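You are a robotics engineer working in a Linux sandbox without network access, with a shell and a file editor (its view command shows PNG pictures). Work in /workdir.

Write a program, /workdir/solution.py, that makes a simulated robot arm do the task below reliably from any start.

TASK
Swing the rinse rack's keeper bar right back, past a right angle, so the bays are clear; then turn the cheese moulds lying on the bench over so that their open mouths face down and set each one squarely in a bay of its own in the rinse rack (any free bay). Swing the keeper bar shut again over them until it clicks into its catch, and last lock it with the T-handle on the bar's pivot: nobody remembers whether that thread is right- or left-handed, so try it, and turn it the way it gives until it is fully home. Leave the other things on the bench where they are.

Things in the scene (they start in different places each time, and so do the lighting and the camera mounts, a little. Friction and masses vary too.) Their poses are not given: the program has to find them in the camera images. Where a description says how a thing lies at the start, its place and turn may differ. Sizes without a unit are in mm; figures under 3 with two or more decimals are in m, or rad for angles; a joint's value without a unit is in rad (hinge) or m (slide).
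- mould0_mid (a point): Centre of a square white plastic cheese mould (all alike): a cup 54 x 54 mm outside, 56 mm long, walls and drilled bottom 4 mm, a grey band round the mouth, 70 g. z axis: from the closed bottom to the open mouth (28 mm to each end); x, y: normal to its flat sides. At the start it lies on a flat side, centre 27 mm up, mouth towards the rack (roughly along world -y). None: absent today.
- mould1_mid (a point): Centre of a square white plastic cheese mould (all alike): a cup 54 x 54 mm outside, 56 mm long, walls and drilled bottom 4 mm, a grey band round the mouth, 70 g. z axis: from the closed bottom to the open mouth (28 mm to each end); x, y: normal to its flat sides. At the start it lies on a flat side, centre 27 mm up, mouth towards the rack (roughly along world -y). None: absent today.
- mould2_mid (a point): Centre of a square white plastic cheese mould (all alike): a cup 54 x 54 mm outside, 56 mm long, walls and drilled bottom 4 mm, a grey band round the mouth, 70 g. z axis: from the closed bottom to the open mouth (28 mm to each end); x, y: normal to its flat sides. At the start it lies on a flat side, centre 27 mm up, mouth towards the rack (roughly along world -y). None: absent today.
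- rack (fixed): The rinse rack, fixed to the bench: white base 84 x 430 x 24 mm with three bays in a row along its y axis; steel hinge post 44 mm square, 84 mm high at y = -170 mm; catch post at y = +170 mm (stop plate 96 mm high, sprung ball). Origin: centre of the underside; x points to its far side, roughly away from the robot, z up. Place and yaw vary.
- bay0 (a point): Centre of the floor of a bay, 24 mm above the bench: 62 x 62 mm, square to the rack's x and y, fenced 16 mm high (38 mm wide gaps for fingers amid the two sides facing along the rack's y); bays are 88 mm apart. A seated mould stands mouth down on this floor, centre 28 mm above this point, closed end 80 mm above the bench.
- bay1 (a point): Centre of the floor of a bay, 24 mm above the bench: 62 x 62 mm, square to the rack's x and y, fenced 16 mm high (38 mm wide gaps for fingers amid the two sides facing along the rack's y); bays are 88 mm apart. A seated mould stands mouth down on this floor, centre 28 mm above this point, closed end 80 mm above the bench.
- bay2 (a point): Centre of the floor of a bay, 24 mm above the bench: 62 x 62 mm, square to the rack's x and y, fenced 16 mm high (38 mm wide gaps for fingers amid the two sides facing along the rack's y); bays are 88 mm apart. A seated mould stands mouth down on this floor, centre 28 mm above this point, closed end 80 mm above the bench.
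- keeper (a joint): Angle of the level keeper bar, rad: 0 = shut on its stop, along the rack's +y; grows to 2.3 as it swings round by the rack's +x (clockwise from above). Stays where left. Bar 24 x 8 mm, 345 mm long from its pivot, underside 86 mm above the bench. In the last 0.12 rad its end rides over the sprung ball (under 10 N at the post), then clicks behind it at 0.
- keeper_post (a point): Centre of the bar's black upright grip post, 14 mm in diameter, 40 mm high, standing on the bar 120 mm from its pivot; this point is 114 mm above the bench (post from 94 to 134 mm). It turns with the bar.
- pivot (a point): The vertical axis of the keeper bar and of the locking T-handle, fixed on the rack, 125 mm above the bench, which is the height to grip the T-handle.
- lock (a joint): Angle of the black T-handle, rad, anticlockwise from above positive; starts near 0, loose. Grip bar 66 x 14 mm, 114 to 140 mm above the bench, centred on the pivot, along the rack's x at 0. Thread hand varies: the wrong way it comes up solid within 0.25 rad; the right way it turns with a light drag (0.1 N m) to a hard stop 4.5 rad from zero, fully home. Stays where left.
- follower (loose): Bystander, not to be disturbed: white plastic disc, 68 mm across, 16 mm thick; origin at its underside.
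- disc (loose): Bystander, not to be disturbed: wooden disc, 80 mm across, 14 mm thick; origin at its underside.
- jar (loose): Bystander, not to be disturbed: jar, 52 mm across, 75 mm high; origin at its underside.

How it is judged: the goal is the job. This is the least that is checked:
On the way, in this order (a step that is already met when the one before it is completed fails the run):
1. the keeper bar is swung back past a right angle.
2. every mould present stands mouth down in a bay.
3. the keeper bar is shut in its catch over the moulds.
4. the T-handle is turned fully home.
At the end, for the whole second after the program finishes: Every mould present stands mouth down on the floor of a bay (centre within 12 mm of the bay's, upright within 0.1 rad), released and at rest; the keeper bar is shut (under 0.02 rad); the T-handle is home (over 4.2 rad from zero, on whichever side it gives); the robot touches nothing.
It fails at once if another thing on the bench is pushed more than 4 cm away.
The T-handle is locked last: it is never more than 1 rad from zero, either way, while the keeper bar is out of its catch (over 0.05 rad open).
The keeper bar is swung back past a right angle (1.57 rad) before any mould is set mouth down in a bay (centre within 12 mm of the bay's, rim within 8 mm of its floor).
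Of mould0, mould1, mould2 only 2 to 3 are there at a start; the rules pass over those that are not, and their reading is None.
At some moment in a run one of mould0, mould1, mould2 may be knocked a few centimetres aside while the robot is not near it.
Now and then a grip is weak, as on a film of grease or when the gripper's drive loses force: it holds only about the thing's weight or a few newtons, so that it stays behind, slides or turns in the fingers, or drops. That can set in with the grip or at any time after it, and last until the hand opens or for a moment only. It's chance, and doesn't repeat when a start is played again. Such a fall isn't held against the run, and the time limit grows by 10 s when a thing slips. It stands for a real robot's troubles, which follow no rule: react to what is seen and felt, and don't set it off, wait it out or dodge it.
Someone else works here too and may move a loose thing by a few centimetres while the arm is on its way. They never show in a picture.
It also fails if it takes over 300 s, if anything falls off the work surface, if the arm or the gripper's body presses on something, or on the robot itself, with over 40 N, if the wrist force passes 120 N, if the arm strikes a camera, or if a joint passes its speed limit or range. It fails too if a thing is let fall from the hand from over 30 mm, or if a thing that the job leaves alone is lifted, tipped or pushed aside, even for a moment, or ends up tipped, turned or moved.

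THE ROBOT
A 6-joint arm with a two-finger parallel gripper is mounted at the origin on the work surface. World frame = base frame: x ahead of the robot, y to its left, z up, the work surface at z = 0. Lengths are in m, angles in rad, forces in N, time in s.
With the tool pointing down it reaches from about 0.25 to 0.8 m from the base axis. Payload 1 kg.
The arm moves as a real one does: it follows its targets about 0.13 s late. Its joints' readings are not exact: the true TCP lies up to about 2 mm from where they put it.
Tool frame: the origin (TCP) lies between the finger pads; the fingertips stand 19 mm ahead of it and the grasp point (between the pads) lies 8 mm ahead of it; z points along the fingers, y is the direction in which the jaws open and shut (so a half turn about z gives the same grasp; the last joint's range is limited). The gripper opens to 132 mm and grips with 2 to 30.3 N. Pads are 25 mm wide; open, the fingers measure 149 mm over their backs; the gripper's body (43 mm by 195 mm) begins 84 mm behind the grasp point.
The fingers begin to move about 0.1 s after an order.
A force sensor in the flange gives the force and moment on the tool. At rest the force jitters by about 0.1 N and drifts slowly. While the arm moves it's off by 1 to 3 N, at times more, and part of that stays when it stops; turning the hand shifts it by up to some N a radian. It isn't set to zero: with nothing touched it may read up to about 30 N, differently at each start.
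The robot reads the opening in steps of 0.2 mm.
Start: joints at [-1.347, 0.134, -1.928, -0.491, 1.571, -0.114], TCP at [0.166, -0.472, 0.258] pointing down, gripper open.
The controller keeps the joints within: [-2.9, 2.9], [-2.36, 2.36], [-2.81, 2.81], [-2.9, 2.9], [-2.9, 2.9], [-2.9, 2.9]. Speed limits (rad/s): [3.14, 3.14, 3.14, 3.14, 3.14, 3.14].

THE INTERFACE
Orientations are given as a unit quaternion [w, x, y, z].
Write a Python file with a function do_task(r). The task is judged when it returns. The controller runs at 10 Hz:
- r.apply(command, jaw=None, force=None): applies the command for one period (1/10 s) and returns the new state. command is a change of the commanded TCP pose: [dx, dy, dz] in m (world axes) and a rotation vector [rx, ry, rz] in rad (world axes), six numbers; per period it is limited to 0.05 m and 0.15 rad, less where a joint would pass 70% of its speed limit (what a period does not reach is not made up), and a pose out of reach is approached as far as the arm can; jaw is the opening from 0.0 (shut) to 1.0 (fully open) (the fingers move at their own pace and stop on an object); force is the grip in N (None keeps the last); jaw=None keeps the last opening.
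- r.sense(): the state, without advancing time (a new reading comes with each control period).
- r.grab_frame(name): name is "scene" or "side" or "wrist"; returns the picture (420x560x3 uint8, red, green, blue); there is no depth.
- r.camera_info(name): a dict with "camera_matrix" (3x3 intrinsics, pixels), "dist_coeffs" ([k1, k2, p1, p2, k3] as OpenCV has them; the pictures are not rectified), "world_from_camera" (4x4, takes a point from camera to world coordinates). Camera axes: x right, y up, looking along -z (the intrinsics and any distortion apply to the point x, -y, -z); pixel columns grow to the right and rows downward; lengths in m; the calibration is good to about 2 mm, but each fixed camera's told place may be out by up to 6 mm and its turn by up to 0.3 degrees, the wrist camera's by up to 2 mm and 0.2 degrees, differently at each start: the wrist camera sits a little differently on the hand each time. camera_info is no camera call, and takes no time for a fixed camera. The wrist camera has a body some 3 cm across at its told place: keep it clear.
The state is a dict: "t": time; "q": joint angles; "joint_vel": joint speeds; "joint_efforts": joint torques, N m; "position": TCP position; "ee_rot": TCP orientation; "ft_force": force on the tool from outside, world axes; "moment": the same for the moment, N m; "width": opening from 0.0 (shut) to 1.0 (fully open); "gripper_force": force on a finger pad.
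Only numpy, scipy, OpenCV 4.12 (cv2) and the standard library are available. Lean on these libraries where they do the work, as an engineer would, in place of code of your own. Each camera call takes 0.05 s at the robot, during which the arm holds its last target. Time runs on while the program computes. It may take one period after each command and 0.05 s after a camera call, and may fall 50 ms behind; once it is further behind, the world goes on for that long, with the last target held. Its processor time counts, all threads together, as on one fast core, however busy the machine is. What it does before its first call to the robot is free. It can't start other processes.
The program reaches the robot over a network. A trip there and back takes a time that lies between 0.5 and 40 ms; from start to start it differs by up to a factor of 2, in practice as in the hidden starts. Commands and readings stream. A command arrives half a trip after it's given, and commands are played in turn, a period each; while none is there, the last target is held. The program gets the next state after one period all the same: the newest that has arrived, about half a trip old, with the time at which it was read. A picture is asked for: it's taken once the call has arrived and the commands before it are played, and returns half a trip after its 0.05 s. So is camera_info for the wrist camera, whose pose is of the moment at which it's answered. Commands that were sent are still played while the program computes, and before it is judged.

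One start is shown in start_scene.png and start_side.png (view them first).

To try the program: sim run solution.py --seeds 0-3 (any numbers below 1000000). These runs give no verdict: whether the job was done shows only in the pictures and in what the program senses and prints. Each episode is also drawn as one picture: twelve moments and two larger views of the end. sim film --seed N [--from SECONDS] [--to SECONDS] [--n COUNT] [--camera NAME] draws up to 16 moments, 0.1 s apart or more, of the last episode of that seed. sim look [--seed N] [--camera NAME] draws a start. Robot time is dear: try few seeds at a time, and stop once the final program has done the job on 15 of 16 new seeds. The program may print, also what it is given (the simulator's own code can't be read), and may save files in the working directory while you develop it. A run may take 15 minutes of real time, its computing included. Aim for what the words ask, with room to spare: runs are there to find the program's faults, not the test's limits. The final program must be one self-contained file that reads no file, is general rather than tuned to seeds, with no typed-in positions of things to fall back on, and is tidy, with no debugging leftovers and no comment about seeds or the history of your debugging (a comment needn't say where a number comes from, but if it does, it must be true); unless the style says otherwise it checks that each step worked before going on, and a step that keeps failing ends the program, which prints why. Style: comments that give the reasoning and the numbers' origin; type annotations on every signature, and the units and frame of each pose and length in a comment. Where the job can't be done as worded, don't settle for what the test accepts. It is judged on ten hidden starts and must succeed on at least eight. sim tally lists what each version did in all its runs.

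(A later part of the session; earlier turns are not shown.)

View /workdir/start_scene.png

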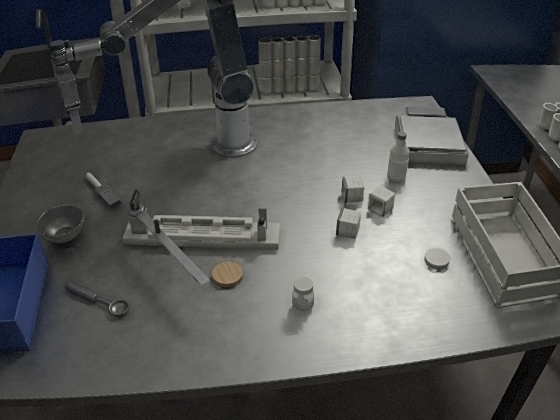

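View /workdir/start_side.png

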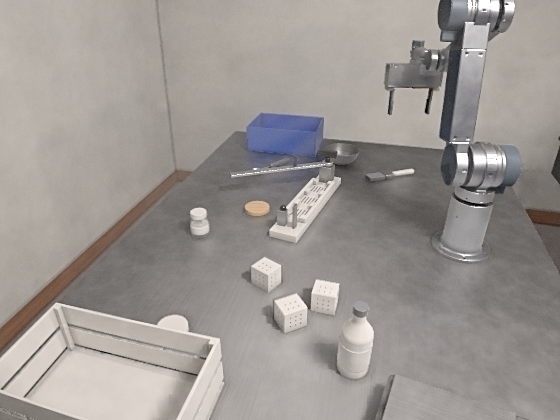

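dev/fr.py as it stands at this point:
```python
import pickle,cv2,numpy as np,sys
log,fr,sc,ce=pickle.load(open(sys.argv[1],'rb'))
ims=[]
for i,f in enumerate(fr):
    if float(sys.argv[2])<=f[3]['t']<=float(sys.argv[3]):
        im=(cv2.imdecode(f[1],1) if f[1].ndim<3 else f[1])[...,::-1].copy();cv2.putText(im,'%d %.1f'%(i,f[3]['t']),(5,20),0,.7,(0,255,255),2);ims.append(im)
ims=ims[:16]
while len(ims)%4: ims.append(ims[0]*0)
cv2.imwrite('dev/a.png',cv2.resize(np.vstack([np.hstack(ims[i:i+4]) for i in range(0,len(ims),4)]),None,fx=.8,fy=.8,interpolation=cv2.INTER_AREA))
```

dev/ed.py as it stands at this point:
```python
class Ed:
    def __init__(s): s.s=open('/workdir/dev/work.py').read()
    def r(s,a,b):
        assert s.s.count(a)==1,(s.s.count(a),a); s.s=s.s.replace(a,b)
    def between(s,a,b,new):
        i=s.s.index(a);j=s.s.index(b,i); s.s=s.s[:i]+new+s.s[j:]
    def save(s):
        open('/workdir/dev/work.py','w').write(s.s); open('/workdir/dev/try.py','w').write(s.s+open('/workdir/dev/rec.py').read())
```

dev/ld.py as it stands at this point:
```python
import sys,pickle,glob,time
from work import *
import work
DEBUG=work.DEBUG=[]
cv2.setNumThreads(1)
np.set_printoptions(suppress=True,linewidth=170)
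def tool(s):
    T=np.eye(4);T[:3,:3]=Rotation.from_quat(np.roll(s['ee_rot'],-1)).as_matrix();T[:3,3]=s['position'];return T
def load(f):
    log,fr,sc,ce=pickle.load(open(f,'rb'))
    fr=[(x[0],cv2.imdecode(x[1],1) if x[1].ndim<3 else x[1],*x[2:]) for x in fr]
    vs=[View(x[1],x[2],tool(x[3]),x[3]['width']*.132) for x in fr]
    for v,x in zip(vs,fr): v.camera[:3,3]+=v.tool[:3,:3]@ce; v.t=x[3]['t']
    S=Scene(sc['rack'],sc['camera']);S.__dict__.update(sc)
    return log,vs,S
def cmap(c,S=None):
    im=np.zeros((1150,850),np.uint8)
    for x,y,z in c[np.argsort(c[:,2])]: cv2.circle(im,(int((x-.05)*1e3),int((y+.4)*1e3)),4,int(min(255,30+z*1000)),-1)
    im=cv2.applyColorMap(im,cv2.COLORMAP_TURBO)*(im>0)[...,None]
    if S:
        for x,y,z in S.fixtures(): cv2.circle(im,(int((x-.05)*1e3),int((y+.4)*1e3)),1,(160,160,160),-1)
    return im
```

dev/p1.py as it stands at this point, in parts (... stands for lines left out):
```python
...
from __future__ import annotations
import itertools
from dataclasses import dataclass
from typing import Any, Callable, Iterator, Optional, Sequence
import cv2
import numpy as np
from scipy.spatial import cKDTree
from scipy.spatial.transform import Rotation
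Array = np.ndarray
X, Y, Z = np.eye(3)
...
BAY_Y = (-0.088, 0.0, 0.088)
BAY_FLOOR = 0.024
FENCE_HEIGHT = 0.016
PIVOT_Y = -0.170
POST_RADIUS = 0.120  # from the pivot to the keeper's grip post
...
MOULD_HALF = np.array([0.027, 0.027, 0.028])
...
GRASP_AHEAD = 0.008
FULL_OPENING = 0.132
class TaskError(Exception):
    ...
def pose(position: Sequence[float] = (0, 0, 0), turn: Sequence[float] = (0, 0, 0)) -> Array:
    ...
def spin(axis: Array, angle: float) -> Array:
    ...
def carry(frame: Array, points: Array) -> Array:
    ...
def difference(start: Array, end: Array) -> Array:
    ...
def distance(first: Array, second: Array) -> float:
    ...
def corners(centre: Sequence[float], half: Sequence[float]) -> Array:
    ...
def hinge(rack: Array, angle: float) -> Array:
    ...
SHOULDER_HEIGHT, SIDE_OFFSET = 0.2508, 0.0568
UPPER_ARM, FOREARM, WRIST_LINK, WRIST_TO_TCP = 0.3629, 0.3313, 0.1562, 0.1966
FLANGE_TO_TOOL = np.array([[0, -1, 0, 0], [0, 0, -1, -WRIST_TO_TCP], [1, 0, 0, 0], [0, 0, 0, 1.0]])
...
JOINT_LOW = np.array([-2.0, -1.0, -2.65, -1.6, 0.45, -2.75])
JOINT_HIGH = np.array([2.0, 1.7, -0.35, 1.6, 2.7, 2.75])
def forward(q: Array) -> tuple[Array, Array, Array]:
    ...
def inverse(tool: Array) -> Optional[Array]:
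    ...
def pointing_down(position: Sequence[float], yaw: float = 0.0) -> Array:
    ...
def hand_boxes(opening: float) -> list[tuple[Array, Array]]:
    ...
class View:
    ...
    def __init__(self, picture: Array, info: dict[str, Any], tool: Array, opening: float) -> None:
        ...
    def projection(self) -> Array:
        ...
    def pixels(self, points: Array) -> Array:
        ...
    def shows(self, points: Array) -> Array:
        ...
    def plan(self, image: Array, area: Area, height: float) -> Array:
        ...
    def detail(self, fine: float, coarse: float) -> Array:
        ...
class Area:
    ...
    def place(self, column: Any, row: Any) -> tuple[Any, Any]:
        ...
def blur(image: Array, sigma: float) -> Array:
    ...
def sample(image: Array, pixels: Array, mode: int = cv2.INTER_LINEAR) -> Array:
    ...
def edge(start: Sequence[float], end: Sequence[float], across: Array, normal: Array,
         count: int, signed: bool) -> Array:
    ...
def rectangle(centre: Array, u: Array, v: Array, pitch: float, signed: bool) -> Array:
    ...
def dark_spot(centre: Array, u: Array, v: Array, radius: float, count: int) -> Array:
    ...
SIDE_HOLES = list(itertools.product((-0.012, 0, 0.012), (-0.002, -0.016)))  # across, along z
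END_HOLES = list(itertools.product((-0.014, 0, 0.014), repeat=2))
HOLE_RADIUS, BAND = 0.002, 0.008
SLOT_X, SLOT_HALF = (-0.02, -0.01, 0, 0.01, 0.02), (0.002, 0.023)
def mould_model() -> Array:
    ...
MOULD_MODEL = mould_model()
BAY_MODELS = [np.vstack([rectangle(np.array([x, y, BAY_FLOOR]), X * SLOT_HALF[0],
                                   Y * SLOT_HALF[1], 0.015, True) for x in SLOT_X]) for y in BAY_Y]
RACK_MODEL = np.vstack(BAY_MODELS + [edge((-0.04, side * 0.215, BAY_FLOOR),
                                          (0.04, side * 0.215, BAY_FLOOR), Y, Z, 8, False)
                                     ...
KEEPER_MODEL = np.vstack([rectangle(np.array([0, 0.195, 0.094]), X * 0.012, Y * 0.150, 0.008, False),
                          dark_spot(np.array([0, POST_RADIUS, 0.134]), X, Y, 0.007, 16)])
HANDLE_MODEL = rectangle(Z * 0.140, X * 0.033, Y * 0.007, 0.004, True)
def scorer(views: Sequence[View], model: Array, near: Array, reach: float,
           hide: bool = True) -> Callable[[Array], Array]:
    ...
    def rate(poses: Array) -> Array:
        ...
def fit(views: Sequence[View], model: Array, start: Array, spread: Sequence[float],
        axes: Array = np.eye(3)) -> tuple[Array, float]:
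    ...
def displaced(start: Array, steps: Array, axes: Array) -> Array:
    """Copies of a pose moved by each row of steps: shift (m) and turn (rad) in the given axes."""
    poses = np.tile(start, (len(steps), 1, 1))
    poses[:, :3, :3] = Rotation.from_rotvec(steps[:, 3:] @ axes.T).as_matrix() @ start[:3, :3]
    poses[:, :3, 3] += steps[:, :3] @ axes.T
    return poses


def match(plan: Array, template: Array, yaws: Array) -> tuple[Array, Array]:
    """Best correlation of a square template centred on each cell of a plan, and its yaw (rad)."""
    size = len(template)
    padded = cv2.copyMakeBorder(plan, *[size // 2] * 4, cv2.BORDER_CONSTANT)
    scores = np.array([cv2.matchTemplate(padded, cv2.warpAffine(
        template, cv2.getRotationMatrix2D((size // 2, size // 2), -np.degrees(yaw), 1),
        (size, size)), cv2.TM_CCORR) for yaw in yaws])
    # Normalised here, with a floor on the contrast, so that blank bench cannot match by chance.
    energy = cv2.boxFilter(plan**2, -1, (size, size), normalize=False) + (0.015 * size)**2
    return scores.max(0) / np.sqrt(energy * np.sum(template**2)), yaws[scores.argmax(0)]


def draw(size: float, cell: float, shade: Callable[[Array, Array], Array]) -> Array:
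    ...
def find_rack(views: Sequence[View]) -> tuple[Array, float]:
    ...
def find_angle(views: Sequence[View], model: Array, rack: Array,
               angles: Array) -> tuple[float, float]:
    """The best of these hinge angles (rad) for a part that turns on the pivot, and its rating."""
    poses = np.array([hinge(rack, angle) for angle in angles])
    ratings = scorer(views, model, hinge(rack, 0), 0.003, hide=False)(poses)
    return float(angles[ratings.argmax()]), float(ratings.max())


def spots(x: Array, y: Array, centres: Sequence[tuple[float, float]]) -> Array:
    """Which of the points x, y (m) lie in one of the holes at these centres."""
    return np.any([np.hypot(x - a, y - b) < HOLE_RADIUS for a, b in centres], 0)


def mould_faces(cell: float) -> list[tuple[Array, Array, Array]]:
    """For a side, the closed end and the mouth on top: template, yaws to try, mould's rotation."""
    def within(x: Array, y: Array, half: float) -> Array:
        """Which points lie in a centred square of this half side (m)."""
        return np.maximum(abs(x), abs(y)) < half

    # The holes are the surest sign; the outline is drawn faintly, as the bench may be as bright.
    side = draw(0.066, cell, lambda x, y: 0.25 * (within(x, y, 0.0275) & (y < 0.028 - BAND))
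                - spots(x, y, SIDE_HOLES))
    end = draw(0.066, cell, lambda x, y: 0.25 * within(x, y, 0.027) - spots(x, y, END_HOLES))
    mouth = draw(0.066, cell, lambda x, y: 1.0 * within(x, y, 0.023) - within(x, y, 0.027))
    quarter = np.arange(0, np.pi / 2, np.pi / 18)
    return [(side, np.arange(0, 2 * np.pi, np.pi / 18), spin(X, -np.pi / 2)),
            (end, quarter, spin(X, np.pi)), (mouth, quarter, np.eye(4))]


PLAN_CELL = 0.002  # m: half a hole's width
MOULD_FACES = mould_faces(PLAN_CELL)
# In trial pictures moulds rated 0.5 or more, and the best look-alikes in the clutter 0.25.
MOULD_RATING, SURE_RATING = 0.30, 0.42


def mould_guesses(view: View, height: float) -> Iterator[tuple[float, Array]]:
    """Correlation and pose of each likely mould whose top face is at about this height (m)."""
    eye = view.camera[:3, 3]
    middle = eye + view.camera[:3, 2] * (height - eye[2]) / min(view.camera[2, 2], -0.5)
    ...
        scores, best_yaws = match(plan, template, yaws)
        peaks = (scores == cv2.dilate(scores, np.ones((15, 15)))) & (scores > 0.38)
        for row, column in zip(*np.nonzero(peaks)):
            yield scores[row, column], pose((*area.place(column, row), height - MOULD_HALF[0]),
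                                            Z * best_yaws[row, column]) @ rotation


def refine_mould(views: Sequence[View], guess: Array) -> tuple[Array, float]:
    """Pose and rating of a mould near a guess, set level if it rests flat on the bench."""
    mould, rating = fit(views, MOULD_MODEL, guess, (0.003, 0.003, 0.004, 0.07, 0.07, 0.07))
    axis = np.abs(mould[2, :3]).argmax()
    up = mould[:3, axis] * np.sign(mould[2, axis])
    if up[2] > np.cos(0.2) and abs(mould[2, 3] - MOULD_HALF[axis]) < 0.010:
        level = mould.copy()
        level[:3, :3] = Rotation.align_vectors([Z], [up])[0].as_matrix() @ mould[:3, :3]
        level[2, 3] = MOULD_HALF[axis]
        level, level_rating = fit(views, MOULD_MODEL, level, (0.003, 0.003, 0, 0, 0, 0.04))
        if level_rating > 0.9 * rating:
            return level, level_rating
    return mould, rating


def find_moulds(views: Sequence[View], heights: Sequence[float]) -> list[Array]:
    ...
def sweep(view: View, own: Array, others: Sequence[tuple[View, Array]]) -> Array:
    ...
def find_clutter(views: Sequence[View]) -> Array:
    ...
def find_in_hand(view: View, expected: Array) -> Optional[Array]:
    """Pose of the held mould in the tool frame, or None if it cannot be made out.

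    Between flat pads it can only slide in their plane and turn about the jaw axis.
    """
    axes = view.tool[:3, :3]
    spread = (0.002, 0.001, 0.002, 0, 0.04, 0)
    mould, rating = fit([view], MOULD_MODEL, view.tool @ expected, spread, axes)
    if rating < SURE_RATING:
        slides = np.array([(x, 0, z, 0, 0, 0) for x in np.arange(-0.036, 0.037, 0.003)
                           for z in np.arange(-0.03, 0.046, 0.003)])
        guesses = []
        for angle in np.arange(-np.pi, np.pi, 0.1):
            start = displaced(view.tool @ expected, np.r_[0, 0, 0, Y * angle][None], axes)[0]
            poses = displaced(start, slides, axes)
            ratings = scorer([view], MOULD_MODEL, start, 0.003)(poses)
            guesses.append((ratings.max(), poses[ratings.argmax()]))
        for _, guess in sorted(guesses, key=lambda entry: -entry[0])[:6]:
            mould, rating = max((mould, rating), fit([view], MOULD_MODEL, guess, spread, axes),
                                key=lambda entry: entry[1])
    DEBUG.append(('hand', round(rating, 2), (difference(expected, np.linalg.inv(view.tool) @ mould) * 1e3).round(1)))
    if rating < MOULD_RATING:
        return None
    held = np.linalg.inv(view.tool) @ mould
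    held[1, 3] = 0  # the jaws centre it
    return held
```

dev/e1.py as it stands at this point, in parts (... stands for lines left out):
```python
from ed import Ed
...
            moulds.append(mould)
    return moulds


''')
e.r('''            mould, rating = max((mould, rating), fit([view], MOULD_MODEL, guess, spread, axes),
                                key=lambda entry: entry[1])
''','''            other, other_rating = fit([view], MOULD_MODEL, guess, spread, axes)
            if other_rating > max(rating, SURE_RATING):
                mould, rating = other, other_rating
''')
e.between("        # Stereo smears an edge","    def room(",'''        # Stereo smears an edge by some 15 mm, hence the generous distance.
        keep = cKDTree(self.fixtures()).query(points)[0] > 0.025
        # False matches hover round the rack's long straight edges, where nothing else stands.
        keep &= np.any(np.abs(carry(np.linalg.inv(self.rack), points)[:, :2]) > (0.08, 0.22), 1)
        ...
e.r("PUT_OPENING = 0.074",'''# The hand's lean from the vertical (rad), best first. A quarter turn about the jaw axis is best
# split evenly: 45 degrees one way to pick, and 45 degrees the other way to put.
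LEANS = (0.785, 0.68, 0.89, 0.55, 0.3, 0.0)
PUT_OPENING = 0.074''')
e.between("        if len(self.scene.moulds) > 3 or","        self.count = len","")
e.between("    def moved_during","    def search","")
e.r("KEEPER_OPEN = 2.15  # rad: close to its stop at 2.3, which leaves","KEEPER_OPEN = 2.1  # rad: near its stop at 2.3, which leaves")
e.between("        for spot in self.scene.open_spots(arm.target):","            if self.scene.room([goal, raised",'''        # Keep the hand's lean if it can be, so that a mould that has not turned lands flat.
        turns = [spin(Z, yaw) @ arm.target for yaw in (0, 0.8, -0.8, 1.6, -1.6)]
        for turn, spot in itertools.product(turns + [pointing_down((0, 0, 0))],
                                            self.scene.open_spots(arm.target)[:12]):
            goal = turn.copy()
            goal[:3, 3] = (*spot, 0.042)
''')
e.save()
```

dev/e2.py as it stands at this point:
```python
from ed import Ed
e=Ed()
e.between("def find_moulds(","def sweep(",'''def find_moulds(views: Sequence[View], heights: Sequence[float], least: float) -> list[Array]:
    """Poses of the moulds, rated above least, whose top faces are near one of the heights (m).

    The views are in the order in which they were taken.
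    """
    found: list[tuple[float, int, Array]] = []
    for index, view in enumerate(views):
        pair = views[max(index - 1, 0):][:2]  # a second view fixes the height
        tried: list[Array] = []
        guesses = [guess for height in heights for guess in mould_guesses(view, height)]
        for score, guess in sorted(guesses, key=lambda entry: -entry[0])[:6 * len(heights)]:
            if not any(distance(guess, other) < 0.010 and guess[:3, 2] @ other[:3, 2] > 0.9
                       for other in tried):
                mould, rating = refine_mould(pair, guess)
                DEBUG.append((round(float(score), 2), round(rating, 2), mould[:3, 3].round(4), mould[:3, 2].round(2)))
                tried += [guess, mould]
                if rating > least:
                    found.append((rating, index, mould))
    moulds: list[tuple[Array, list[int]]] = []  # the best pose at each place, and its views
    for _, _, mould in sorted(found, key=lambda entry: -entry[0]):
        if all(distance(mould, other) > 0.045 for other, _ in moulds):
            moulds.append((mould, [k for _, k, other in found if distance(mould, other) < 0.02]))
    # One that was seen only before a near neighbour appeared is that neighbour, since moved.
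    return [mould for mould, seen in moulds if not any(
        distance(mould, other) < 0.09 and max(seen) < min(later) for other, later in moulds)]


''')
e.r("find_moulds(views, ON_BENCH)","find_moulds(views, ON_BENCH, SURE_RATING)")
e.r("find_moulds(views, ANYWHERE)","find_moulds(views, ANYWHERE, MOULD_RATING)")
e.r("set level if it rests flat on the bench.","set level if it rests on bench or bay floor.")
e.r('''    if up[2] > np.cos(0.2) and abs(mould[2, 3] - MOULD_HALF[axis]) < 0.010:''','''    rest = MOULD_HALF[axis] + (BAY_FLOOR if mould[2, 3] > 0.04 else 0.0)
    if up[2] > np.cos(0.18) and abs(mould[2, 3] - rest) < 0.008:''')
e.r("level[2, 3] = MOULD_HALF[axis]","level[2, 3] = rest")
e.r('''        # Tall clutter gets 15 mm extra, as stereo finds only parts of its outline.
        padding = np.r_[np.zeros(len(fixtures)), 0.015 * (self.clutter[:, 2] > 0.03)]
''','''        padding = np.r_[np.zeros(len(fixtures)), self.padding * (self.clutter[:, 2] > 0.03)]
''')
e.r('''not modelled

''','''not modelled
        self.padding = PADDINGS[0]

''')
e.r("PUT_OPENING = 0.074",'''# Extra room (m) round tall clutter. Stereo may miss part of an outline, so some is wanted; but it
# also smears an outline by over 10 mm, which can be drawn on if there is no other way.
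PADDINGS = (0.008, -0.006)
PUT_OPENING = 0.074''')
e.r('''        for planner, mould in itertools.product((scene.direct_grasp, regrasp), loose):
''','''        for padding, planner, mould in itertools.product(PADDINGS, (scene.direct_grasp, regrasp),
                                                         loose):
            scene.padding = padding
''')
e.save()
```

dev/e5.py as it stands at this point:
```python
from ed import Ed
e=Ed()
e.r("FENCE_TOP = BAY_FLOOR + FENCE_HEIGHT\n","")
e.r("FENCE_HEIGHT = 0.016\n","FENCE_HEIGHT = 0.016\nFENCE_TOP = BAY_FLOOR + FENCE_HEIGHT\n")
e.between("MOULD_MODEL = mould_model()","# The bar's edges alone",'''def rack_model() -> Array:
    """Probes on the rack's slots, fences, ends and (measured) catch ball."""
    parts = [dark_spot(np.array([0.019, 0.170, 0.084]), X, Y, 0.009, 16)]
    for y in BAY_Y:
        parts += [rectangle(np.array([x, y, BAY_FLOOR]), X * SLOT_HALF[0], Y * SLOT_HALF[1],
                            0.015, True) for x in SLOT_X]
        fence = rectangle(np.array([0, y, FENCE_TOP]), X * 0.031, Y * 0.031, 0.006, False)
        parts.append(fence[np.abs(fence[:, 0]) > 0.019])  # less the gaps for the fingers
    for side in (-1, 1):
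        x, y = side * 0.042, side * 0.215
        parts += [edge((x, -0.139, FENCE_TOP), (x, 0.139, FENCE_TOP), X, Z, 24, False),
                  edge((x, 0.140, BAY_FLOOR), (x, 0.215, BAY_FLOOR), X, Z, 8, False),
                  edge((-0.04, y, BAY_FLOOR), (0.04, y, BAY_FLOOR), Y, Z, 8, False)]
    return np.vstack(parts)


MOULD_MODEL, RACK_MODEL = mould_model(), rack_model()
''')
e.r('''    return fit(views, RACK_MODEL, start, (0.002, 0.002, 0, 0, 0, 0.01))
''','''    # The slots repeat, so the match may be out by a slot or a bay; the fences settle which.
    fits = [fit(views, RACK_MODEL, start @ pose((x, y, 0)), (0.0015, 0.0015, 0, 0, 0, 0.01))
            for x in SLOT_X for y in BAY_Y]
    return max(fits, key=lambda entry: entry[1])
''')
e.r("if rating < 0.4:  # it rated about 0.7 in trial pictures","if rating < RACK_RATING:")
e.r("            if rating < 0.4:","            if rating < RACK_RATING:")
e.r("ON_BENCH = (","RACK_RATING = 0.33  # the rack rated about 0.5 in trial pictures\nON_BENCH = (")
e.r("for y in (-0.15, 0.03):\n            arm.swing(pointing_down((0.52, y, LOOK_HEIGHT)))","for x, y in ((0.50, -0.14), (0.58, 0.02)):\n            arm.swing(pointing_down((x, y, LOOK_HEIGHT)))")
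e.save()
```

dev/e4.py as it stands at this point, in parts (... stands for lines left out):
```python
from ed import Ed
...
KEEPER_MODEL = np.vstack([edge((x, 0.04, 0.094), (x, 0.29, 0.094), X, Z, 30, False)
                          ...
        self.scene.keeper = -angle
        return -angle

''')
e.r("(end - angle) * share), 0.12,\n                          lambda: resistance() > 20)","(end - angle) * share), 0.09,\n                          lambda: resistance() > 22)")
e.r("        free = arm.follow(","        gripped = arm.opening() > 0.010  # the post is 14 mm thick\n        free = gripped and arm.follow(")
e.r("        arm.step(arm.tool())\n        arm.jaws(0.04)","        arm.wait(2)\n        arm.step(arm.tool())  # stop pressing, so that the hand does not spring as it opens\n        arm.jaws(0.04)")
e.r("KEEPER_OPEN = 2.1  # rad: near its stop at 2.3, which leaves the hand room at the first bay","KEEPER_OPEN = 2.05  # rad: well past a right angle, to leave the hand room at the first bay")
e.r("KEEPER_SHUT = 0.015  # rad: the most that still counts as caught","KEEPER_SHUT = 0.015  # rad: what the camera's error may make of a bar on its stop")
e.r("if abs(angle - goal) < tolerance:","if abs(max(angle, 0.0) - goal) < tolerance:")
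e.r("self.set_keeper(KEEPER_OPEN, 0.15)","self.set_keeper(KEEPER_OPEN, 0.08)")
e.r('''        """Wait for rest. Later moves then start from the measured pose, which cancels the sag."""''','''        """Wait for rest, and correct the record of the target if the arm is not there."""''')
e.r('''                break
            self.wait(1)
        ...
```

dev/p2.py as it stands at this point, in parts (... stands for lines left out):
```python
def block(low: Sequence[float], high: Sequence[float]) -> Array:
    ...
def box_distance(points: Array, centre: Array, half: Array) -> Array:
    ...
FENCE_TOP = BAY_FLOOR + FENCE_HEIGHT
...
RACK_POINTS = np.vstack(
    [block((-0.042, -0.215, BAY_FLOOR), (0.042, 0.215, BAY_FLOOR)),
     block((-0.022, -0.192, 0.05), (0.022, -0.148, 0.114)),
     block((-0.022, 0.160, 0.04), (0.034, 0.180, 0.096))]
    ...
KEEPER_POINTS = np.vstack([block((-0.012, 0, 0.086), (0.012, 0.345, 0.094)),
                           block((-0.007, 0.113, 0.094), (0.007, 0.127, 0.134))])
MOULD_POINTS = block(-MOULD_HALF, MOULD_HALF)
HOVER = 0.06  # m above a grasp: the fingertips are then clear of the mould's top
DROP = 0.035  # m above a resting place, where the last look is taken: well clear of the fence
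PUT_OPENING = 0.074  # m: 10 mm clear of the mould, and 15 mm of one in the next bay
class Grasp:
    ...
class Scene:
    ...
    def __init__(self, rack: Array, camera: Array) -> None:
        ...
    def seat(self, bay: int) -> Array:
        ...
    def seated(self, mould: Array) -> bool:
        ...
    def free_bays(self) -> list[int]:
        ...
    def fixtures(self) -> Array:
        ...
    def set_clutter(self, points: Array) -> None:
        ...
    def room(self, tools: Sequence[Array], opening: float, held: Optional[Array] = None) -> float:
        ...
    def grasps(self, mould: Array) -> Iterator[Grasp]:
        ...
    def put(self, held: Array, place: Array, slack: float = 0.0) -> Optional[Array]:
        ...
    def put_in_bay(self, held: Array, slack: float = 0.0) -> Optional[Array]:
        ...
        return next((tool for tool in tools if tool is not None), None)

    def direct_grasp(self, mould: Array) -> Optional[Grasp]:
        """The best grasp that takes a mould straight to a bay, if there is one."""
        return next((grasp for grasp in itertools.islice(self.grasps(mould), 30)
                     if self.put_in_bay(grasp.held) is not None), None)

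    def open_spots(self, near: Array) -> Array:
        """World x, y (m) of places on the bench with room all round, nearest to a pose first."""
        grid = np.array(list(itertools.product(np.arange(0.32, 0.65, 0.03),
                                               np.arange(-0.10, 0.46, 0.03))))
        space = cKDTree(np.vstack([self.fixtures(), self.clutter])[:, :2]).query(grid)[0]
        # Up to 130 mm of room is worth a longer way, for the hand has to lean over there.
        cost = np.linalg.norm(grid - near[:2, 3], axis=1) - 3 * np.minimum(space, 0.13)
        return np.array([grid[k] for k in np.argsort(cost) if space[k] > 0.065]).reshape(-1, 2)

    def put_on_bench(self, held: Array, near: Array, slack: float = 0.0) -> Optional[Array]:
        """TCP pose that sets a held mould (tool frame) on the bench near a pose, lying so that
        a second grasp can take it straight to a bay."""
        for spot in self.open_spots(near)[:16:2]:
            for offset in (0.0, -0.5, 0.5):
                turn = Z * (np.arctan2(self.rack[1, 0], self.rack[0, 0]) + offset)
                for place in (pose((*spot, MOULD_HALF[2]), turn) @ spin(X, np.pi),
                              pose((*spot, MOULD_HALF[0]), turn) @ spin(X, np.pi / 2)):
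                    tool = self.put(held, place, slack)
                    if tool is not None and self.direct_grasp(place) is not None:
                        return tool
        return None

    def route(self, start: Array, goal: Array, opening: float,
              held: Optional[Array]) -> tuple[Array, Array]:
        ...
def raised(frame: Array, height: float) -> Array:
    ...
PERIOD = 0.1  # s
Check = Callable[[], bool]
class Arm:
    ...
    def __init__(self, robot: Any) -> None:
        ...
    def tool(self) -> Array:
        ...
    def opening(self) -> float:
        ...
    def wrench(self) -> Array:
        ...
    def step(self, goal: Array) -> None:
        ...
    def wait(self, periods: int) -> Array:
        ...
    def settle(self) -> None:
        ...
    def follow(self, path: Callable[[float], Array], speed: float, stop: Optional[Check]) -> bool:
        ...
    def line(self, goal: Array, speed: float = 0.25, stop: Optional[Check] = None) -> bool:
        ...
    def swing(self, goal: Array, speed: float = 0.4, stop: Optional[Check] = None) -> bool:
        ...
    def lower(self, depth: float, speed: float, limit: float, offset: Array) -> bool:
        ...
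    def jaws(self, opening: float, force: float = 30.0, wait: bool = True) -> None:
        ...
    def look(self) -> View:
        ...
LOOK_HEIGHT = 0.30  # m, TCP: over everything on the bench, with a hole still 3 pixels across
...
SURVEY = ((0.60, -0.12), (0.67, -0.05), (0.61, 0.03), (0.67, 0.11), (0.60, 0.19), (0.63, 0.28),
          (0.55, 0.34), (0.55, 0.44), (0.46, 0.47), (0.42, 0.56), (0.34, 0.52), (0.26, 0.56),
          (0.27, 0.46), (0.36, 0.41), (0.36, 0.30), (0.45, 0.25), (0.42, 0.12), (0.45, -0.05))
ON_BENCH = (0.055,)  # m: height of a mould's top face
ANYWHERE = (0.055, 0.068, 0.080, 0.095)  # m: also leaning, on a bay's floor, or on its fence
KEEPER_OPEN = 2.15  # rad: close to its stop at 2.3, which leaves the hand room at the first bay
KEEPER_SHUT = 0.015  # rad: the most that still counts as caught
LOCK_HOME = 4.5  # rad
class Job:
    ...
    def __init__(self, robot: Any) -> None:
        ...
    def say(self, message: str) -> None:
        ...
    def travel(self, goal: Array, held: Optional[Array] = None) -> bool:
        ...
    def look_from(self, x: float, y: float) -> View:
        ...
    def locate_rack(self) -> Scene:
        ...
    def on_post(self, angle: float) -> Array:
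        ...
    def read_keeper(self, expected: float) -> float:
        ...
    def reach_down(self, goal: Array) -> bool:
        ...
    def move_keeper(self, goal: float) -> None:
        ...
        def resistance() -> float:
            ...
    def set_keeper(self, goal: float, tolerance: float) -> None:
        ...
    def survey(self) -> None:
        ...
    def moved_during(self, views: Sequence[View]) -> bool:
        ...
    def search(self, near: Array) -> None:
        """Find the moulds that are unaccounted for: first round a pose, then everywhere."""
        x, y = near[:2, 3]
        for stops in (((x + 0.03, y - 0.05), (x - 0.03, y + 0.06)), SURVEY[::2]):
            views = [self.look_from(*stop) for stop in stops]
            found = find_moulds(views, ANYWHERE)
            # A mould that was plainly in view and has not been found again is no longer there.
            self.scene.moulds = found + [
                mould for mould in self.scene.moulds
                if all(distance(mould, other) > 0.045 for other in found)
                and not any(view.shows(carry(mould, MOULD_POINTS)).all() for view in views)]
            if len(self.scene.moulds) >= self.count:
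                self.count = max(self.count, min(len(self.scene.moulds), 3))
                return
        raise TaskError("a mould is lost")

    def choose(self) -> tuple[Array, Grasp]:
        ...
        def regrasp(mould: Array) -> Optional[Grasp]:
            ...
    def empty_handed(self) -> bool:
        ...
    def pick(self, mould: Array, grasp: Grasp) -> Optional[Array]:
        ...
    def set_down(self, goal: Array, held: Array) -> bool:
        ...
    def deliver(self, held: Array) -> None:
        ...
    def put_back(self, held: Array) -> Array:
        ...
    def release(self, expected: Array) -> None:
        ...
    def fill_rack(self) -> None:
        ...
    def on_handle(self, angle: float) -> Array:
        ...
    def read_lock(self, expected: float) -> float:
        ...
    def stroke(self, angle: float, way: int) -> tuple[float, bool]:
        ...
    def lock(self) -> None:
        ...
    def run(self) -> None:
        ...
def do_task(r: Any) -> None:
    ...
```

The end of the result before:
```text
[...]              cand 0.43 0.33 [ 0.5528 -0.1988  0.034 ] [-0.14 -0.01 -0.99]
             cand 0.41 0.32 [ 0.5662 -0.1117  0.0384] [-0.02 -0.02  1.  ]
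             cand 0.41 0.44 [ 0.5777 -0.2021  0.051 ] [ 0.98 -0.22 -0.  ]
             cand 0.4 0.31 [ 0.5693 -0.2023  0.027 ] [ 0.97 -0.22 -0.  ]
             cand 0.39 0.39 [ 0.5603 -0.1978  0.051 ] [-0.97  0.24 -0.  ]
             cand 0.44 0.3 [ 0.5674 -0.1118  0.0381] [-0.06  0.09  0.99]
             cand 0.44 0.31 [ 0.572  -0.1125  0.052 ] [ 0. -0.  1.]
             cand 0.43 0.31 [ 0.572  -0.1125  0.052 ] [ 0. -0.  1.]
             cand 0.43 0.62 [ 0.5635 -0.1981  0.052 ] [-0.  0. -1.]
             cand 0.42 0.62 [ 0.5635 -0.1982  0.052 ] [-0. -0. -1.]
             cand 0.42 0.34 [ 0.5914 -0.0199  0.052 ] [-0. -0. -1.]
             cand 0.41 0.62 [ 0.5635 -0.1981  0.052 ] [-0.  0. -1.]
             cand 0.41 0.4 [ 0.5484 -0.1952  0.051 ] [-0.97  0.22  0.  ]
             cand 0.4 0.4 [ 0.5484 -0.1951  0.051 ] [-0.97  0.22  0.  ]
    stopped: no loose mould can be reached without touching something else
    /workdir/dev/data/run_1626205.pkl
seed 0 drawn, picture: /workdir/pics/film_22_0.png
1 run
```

```bash
cd /workdir; python3 dev/fr.py dev/data/run_1626205.pkl 60 120
```

View /workdir/dev/a.png

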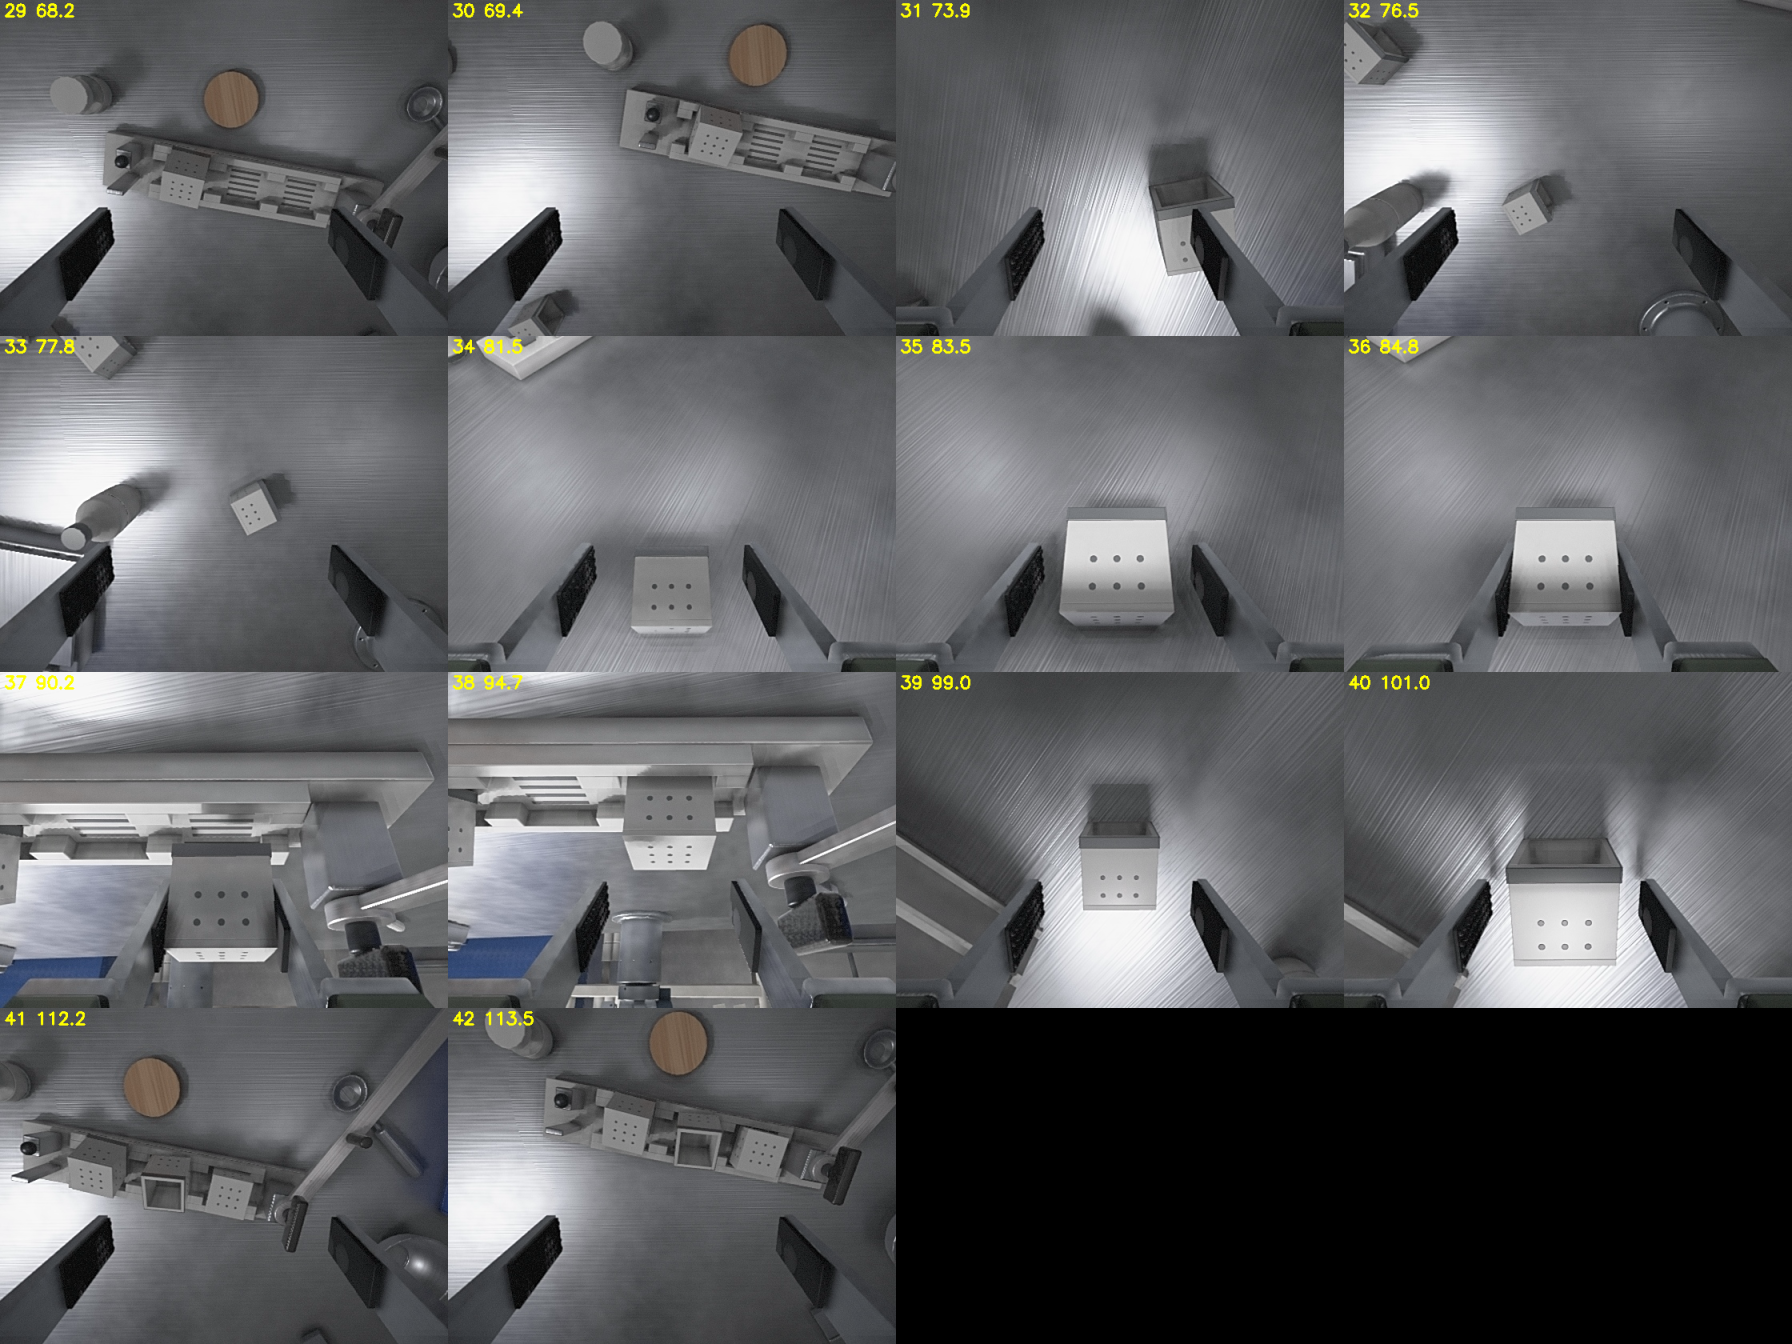

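```bash
cd /workdir; cat > dev/e7.py <<'E'
from ed import Ed
e=Ed()
e.between("def refine_mould(","    axis = np.abs(mould[2, :3])",'''def refine_mould(views: Sequence[View], guess: Array, wide: bool = False) -> tuple[Array, float]:
    """Pose and rating of a mould near a guess, set level if it rests on bench or bay floor.

    If wide is set, the guess may be well out in its tilt and in its distance from the camera.
    """
    # Turning about the face in view, and shifting along the line of sight, hardly moves that
    # face's holes in the picture; searching in those terms keeps the freedoms apart.
    sight = views[-1].camera[:3, 3] - guess[:3, 3]
    axes = Rotation.align_vectors([sight], [Z])[0].as_matrix()
    facing = sight @ guess[:3, :3]
    face = MOULD_HALF * np.sign(facing) * (np.abs(facing) == np.abs(facing).max())
    model = MOULD_MODEL - np.r_[face, np.zeros(7)]
    starts = [guess @ pose(face)]
    if wide:
        shifts = np.array([(x, y, z, 0, 0, 0) for x in (-0.002, 0, 0.002)
                           for y in (-0.002, 0, 0.002) for z in np.arange(-0.016, 0.017, 0.004)])
        tilts = np.array([(0, 0, 0, x, y, 0) for x in np.arange(-2, 3) * 0.25
                          for y in np.arange(-2, 3) * 0.25])
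        starts = best_of(views, model, displaced(starts[0], tilts, axes), shifts, axes)[:3]
    mould, rating = max((fit(views, model, start, (0.0025, 0.0025, 0.004, 0.09, 0.09, 0.06), axes)
                         for start in starts), key=lambda entry: entry[1])
    mould = mould @ pose(-face)
''')
e.r("def match(plan",'''def best_of(views: Sequence[View], model: Array, starts: Array, shifts: Array,
            axes: Array) -> list[Array]:
    """For each start pose the best of its shifted copies (m, in the given axes), best first."""
    found = []
    for start in starts:
        poses = displaced(start, shifts, axes)
        ratings = scorer(views, model, start, 0.003)(poses)
        found.append((ratings.max(), poses[ratings.argmax()]))
    return [best for _, best in sorted(found, key=lambda entry: -entry[0])]


def match(plan''')
e.between("        guesses = []\n        for angle in np.arange(-np.pi","            other, other_rating",'''        turns = np.array([(0, 0, 0, 0, angle, 0) for angle in np.arange(-np.pi, np.pi, 0.1)])
        starts = displaced(view.tool @ expected, turns, axes)
        for guess in best_of([view], MOULD_MODEL, starts, slides, axes)[:6]:
''')
e.between("def find_moulds(","    moulds: list[tuple[Array, list",'''def find_moulds(views: Sequence[View], anyhow: bool) -> list[Array]:
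    """Poses of the moulds in views that are given in the order in which they were taken.

    They are taken to lie flat on the bench unless anyhow is set: then they may also lean, or be
    on the rack, and as one with its bare mouth up has little to show, a lower rating will do.
    """
    heights = (0.055, 0.080, 0.095) if anyhow else (0.055,)  # top face on bench, bay floor, fence
    guesses = [(score, index, guess) for index, view in enumerate(views) for height in heights
               for score, guess in sorted(mould_guesses(view, height), key=lambda g: -g[0])[:8]]
    guesses.sort(key=lambda entry: -entry[0])
    found: list[tuple[float, int, Array]] = []
    for wide in (False, True) if anyhow else (False,):
        tried: list[tuple[int, Array]] = []
        for score, index, guess in guesses:
            if any(k == index and distance(guess, other) < 0.02 and guess[:3, 2] @ other[:3, 2] > 0.9
                   for k, other in tried):
                continue
            if anyhow and any(rating > 0.55 and distance(guess, other) < 0.045
                              for rating, _, other in found):
                continue
            if wide and len(tried) >= 12:  # each takes 0.2 s
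                break
            # A neighbouring view fixes the height.
            mould, rating = refine_mould([views[abs(index - 1)], views[index]], guess, wide)
            DEBUG.append((round(float(score), 2), round(rating, 2), wide, mould[:3, 3].round(4), mould[:3, 2].round(2)))
            tried.append((index, guess))
            if rating > (MOULD_RATING if anyhow else SURE_RATING) and mould[2, 3] > 0.022:
                found.append((rating, index, mould))
''')
e.r("find_moulds(views, ON_BENCH, SURE_RATING)","find_moulds(views, anyhow=False)")
e.r("find_moulds(views, ANYWHERE, MOULD_RATING)","find_moulds(views, anyhow=True)")
e.between("ON_BENCH = (","KEEPER_OPEN =","")
e.r("level_rating > 0.9 * rating","level_rating > 0.93 * rating")
e.save()
E
python3 dev/e7.py; cat > dev/t8.py <<'E'
from ld import *
log,vs,S=load('dev/data/run_1626205.pkl')
for a,b in ((68,70),(76,78),(112,114)):
    v=[x for x in vs if a<x.t<b];t=time.process_time();DEBUG.clear()
    ms=find_moulds(v,True);print(len(v),time.process_time()-t,[(np.linalg.inv(S.rack)@m)[:3,2:].T.round(3).tolist() for m in ms])
    for d in DEBUG: 
        if d[1]>.25: print('   ',*d)
S.moulds=ms
m=[m for m in ms if m[2,2]>.5][0];S.moulds=[o for o in ms if o is not m];S.padding=.008
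t=time.process_time()
for g in S.grasps(m,sorted(LEANS)):
    T=m@np.linalg.inv(g.held);print(T[:3,2].round(2),T[:3,0].round(2),g.opening,S.put_on_bench(g.held,m) is not None,round(time.process_time()-t,1))
print(S.open_spots(m)[:16])
E
OMP_NUM_THREADS=1 python3 dev/t8.py
```

```text
2 0.5781698430000001 [[[-0.87, 0.054, -0.491], [0.008, 0.087, 0.063]]]
    0.44 0.33 False [ 0.5872 -0.0325  0.0162] [ 0.1  -0.14 -0.99]
    0.38 0.41 False [ 0.5999 -0.0235  0.063 ] [-0.9   0.23 -0.37]
    0.44 0.34 True [ 0.5769 -0.0316  0.0149] [-0.26 -0.1  -0.96]
    0.38 0.42 True [ 0.6035 -0.0243  0.0633] [-0.84  0.22 -0.49]
2 0.5688140290000001 [[[0.623, -0.782, -0.0], [-0.384, 0.314, 0.027]], [[0.774, -0.633, -0.0], [-0.207, 0.56, 0.027]]]
    0.61 0.6 False [0.263  0.2745 0.027 ] [ 0.46 -0.89 -0.  ]
    0.46 0.55 False [0.4841 0.4817 0.027 ] [ 0.64 -0.77 -0.  ]
    0.41 0.55 False [0.4841 0.4817 0.027 ] [ 0.64 -0.77 -0.  ]
    0.46 0.55 True [0.4841 0.4817 0.027 ] [ 0.64 -0.77  0.  ]
    0.41 0.55 True [0.4841 0.4817 0.027 ] [ 0.64 -0.77 -0.  ]
2 0.6043638319999998 [[[-0.0, -0.0, -1.0], [0.002, -0.092, 0.052]], [[0.405, -0.03, -0.914], [0.007, 0.086, 0.062]], [[-0.328, -0.011, 0.945], [0.001, -0.006, 0.06]]]
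    0.49 0.62 False [ 0.5635 -0.1981  0.052 ] [-0. -0. -1.]
    0.47 0.42 False [ 0.5788 -0.1134  0.0577] [-0.33  0.05  0.94]
    0.44 0.42 False [ 0.5788 -0.1134  0.0578] [-0.33  0.05  0.94]
    0.44 0.31 False [ 0.5752 -0.1098  0.0439] [-0.24  0.03  0.97]
    0.42 0.6 False [ 0.6032 -0.0247  0.0618] [ 0.39 -0.11 -0.91]
    0.47 0.43 True [ 0.5791 -0.1136  0.0597] [-0.32  0.05  0.94]
    0.44 0.43 True [ 0.5791 -0.1135  0.0597] [-0.32  0.05  0.94]
    0.44 0.32 True [ 0.5754 -0.1104  0.0452] [-0.25  0.04  0.97]
[-0.3   0.01 -0.96] [ 0.95 -0.1  -0.3 ] 0.09 False 0.1
[-0.52  0.04 -0.85] [ 0.85 -0.1  -0.52] 0.09 False 0.1
[-0.63  0.05 -0.78] [ 0.77 -0.09 -0.63] 0.09 False 0.2
[-0.7   0.06 -0.71] [ 0.7  -0.09 -0.71] 0.09 False 0.2
[-0.77  0.07 -0.63] [ 0.62 -0.08 -0.78] 0.09 False 0.2
[-0.3   0.01 -0.96] [ 0.95 -0.1  -0.3 ] 0.09 False 0.3
[-0.52  0.04 -0.85] [ 0.85 -0.1  -0.52] 0.09 False 0.4
[-0.63  0.05 -0.78] [ 0.77 -0.09 -0.63] 0.09 False 0.4
[-0.7   0.06 -0.71] [ 0.7  -0.09 -0.71] 0.09 True 0.4
[-0.77  0.07 -0.63] [ 0.62 -0.08 -0.78] 0.09 True 0.5
[-0.3   0.01 -0.96] [ 0.95 -0.1  -0.3 ] 0.074 False 0.5
[-0.52  0.04 -0.85] [ 0.85 -0.1  -0.52] 0.074 False 0.6
[-0.63  0.05 -0.78] [ 0.77 -0.09 -0.63] 0.074 False 0.6
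[-0.7   0.06 -0.71] [ 0.7  -0.09 -0.71] 0.074 False 0.7
[-0.77  0.07 -0.63] [ 0.62 -0.08 -0.78] 0.074 False 0.7
[-0.3   0.01 -0.96] [ 0.95 -0.1  -0.3 ] 0.074 False 0.8
[-0.52  0.04 -0.85] [ 0.85 -0.1  -0.52] 0.074 False 0.8
[-0.63  0.05 -0.78] [ 0.77 -0.09 -0.63] 0.074 False 0.9
[-0.7   0.06 -0.71] [ 0.7  -0.09 -0.71] 0.074 True 0.9
[-0.77  0.07 -0.63] [ 0.62 -0.08 -0.78] 0.074 True 1.0
[-0.3   0.01 -0.96] [ 0.95 -0.1  -0.3 ] 0.064 False 1.0
[-0.52  0.04 -0.85] [ 0.85 -0.1  -0.52] 0.064 False 1.1
[-0.63  0.05 -0.78] [ 0.77 -0.09 -0.63] 0.064 False 1.1
[-0.7   0.06 -0.71] [ 0.7  -0.09 -0.71] 0.064 False 1.2
[-0.77  0.07 -0.63] [ 0.62 -0.08 -0.78] 0.064 False 1.2
[-0.3   0.01 -0.96] [ 0.95 -0.1  -0.3 ] 0.064 False 1.3
[-0.52  0.04 -0.85] [ 0.85 -0.1  -0.52] 0.064 False 1.3
[-0.63  0.05 -0.78] [ 0.77 -0.09 -0.63] 0.064 False 1.4
[-0.7   0.06 -0.71] [ 0.7  -0.09 -0.71] 0.064 True 1.4
[-0.77  0.07 -0.63] [ 0.62 -0.08 -0.78] 0.064 True 1.4
[[ 0.41 -0.07]
 [ 0.41 -0.1 ]
 [ 0.41 -0.04]
 [ 0.41 -0.01]
 [ 0.38 -0.1 ]
 [ 0.38 -0.07]
 [ 0.38 -0.04]
 [ 0.41  0.02]
 [ 0.44 -0.01]
 [ 0.44 -0.04]
 [ 0.38 -0.01]
 [ 0.44  0.02]
 [ 0.44  0.05]
 [ 0.44 -0.07]
 [ 0.35 -0.1 ]
 [ 0.35 -0.07]]
```

```bash
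cd /workdir; cat > dev/e8.py <<'E'
from ed import Ed
e=Ed()
e.r('''    for _, _, mould in sorted(found, key=lambda entry: -entry[0]):
        if all(distance(mould, other) > 0.045 for other, _ in moulds):
            moulds.append((mould, [k for _, k, other in found if distance(mould, other) < 0.02]))
''','''    for rating, index, mould in sorted(found, key=lambda entry: -entry[0]):
        if all(distance(mould, other) > 0.045 for other, _ in moulds):
            seen = [k for _, k, other in found if distance(mould, other) < 0.02]
            if anyhow and rating < PLAIN_RATING:
                # It is nearly a cube, so the outline may be right and the mouth's side wrong.
                turns = [np.eye(4), spin(X, np.pi)] + [spin(a, np.pi / 2) for a in (X, Y, -X, -Y)]
                mould, rating = max((refine_mould([views[abs(index - 1)], views[index]], mould @ turn,
                                             True) for turn in turns), key=lambda entry: entry[1])
                DEBUG.append(('relabel', round(rating, 2), mould[:3, 3].round(4), mould[:3, 2].round(2)))
            moulds.append((mould, seen))
''')
e.r("rating > 0.55 and distance","rating > PLAIN_RATING and distance")
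e.r('''# In trial pictures moulds rated 0.5 or more, and the best look-alikes in the clutter 0.25.
MOULD_RATING, SURE_RATING = 0.30, 0.42''','''# In trial pictures a mould in plain view rated about 0.6, one seen from its mouth or fitted the
# wrong way round about 0.45, and the best look-alikes in the clutter 0.25.
MOULD_RATING, SURE_RATING, PLAIN_RATING = 0.30, 0.42, 0.53''')
e.r("((x + 0.03, y - 0.05), (x - 0.03, y + 0.06))","((x + 0.02, y - 0.05), (x - 0.08, y + 0.05))")
e.r('''        return np.array([grid[k] for k in np.argsort(cost) if space[k] > 0.065]).reshape(-1, 2)
''','''        spots: list[Array] = []
        for k in np.argsort(cost):
            if space[k] > 0.065 and all(np.linalg.norm(grid[k] - spot) > 0.05 for spot in spots):
                spots.append(grid[k])
        return spots[:14]
''')
e.r("def open_spots(self, near: Array) -> Array:","def open_spots(self, near: Array) -> list[Array]:")
e.r("self.open_spots(near)[:16:2]","self.open_spots(near)")
e.r("open_spots(arm.target)[:12]","open_spots(arm.target)")
e.r("def spots(x","def in_holes(x");e.s=e.s.replace("- spots(x, y,","- in_holes(x, y,")
e.save()
E
python3 dev/e8.py; OMP_NUM_THREADS=1 python3 - <<'E' 2>&1 | head -50
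import sys;sys.path.insert(0,'dev')
exec(open('dev/t8.py').read().replace("if d[1]>.25","if d[0]=='relabel'"))
E
```

```text
2 0.9254634660000001 [[[0.408, -0.022, -0.913], [0.008, 0.087, 0.063]]]
    relabel 0.6 [ 0.6039 -0.0245  0.0627] [ 0.4  -0.1  -0.91]
2 0.4273724030000001 [[[0.623, -0.782, -0.0], [-0.384, 0.314, 0.027]], [[0.774, -0.634, -0.0], [-0.207, 0.56, 0.027]]]
2 0.9430493229999999 [[[-0.0, -0.0, -1.0], [0.002, -0.092, 0.052]], [[0.405, -0.03, -0.914], [0.007, 0.086, 0.062]], [[-0.326, -0.009, 0.945], [0.001, -0.006, 0.06]]]
    relabel 0.43 [ 0.5791 -0.1136  0.06  ] [-0.32  0.05  0.95]
[-0.3   0.01 -0.96] [ 0.95 -0.1  -0.3 ] 0.09 False 0.1
[-0.52  0.03 -0.85] [ 0.85 -0.1  -0.52] 0.09 False 0.2
[-0.63  0.05 -0.78] [ 0.77 -0.09 -0.63] 0.09 False 0.2
[-0.7   0.06 -0.71] [ 0.7  -0.09 -0.71] 0.09 False 0.3
[-0.77  0.06 -0.63] [ 0.62 -0.08 -0.78] 0.09 False 0.4
[-0.3   0.01 -0.96] [ 0.95 -0.1  -0.3 ] 0.09 False 0.5
[-0.52  0.03 -0.85] [ 0.85 -0.1  -0.52] 0.09 False 0.6
[-0.63  0.05 -0.78] [ 0.77 -0.09 -0.63] 0.09 False 0.6
[-0.7   0.06 -0.71] [ 0.7  -0.09 -0.71] 0.09 True 0.7
[-0.77  0.06 -0.63] [ 0.62 -0.08 -0.78] 0.09 True 0.7
[-0.3   0.01 -0.96] [ 0.95 -0.1  -0.3 ] 0.074 False 0.8
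[-0.52  0.03 -0.85] [ 0.85 -0.1  -0.52] 0.074 False 0.9
[-0.63  0.05 -0.78] [ 0.77 -0.09 -0.63] 0.074 False 1.0
[-0.7   0.06 -0.71] [ 0.7  -0.09 -0.71] 0.074 False 1.1
[-0.77  0.06 -0.63] [ 0.62 -0.08 -0.78] 0.074 False 1.1
[-0.3   0.01 -0.96] [ 0.95 -0.1  -0.3 ] 0.074 False 1.2
[-0.52  0.03 -0.85] [ 0.85 -0.1  -0.52] 0.074 False 1.3
[-0.63  0.05 -0.78] [ 0.77 -0.09 -0.63] 0.074 False 1.4
[-0.7   0.06 -0.71] [ 0.7  -0.09 -0.71] 0.074 True 1.4
[-0.77  0.06 -0.63] [ 0.62 -0.08 -0.78] 0.074 True 1.5
[-0.3   0.01 -0.96] [ 0.95 -0.1  -0.3 ] 0.064 False 1.5
[-0.52  0.03 -0.85] [ 0.85 -0.1  -0.52] 0.064 False 1.6
[-0.63  0.05 -0.78] [ 0.77 -0.09 -0.63] 0.064 False 1.7
[-0.7   0.06 -0.71] [ 0.7  -0.09 -0.71] 0.064 False 1.8
[-0.77  0.06 -0.63] [ 0.62 -0.08 -0.78] 0.064 False 1.9
[-0.3   0.01 -0.96] [ 0.95 -0.1  -0.3 ] 0.064 False 1.9
[-0.52  0.03 -0.85] [ 0.85 -0.1  -0.52] 0.064 False 2.0
[-0.63  0.05 -0.78] [ 0.77 -0.09 -0.63] 0.064 False 2.1
[-0.7   0.06 -0.71] [ 0.7  -0.09 -0.71] 0.064 True 2.1
[-0.77  0.06 -0.63] [ 0.62 -0.08 -0.78] 0.064 True 2.2
[array([ 0.41, -0.07]), array([ 0.41, -0.01]), array([0.44, 0.05]), array([ 0.35, -0.1 ]), array([ 0.35, -0.04]), array([0.38, 0.05]), array([0.44, 0.11]), array([ 0.47, -0.04]), array([0.32, 0.02]), array([ 0.47, -0.1 ]), array([0.47, 0.17]), array([0.32, 0.08]), array([0.53, 0.23]), array([0.47, 0.23])]
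```

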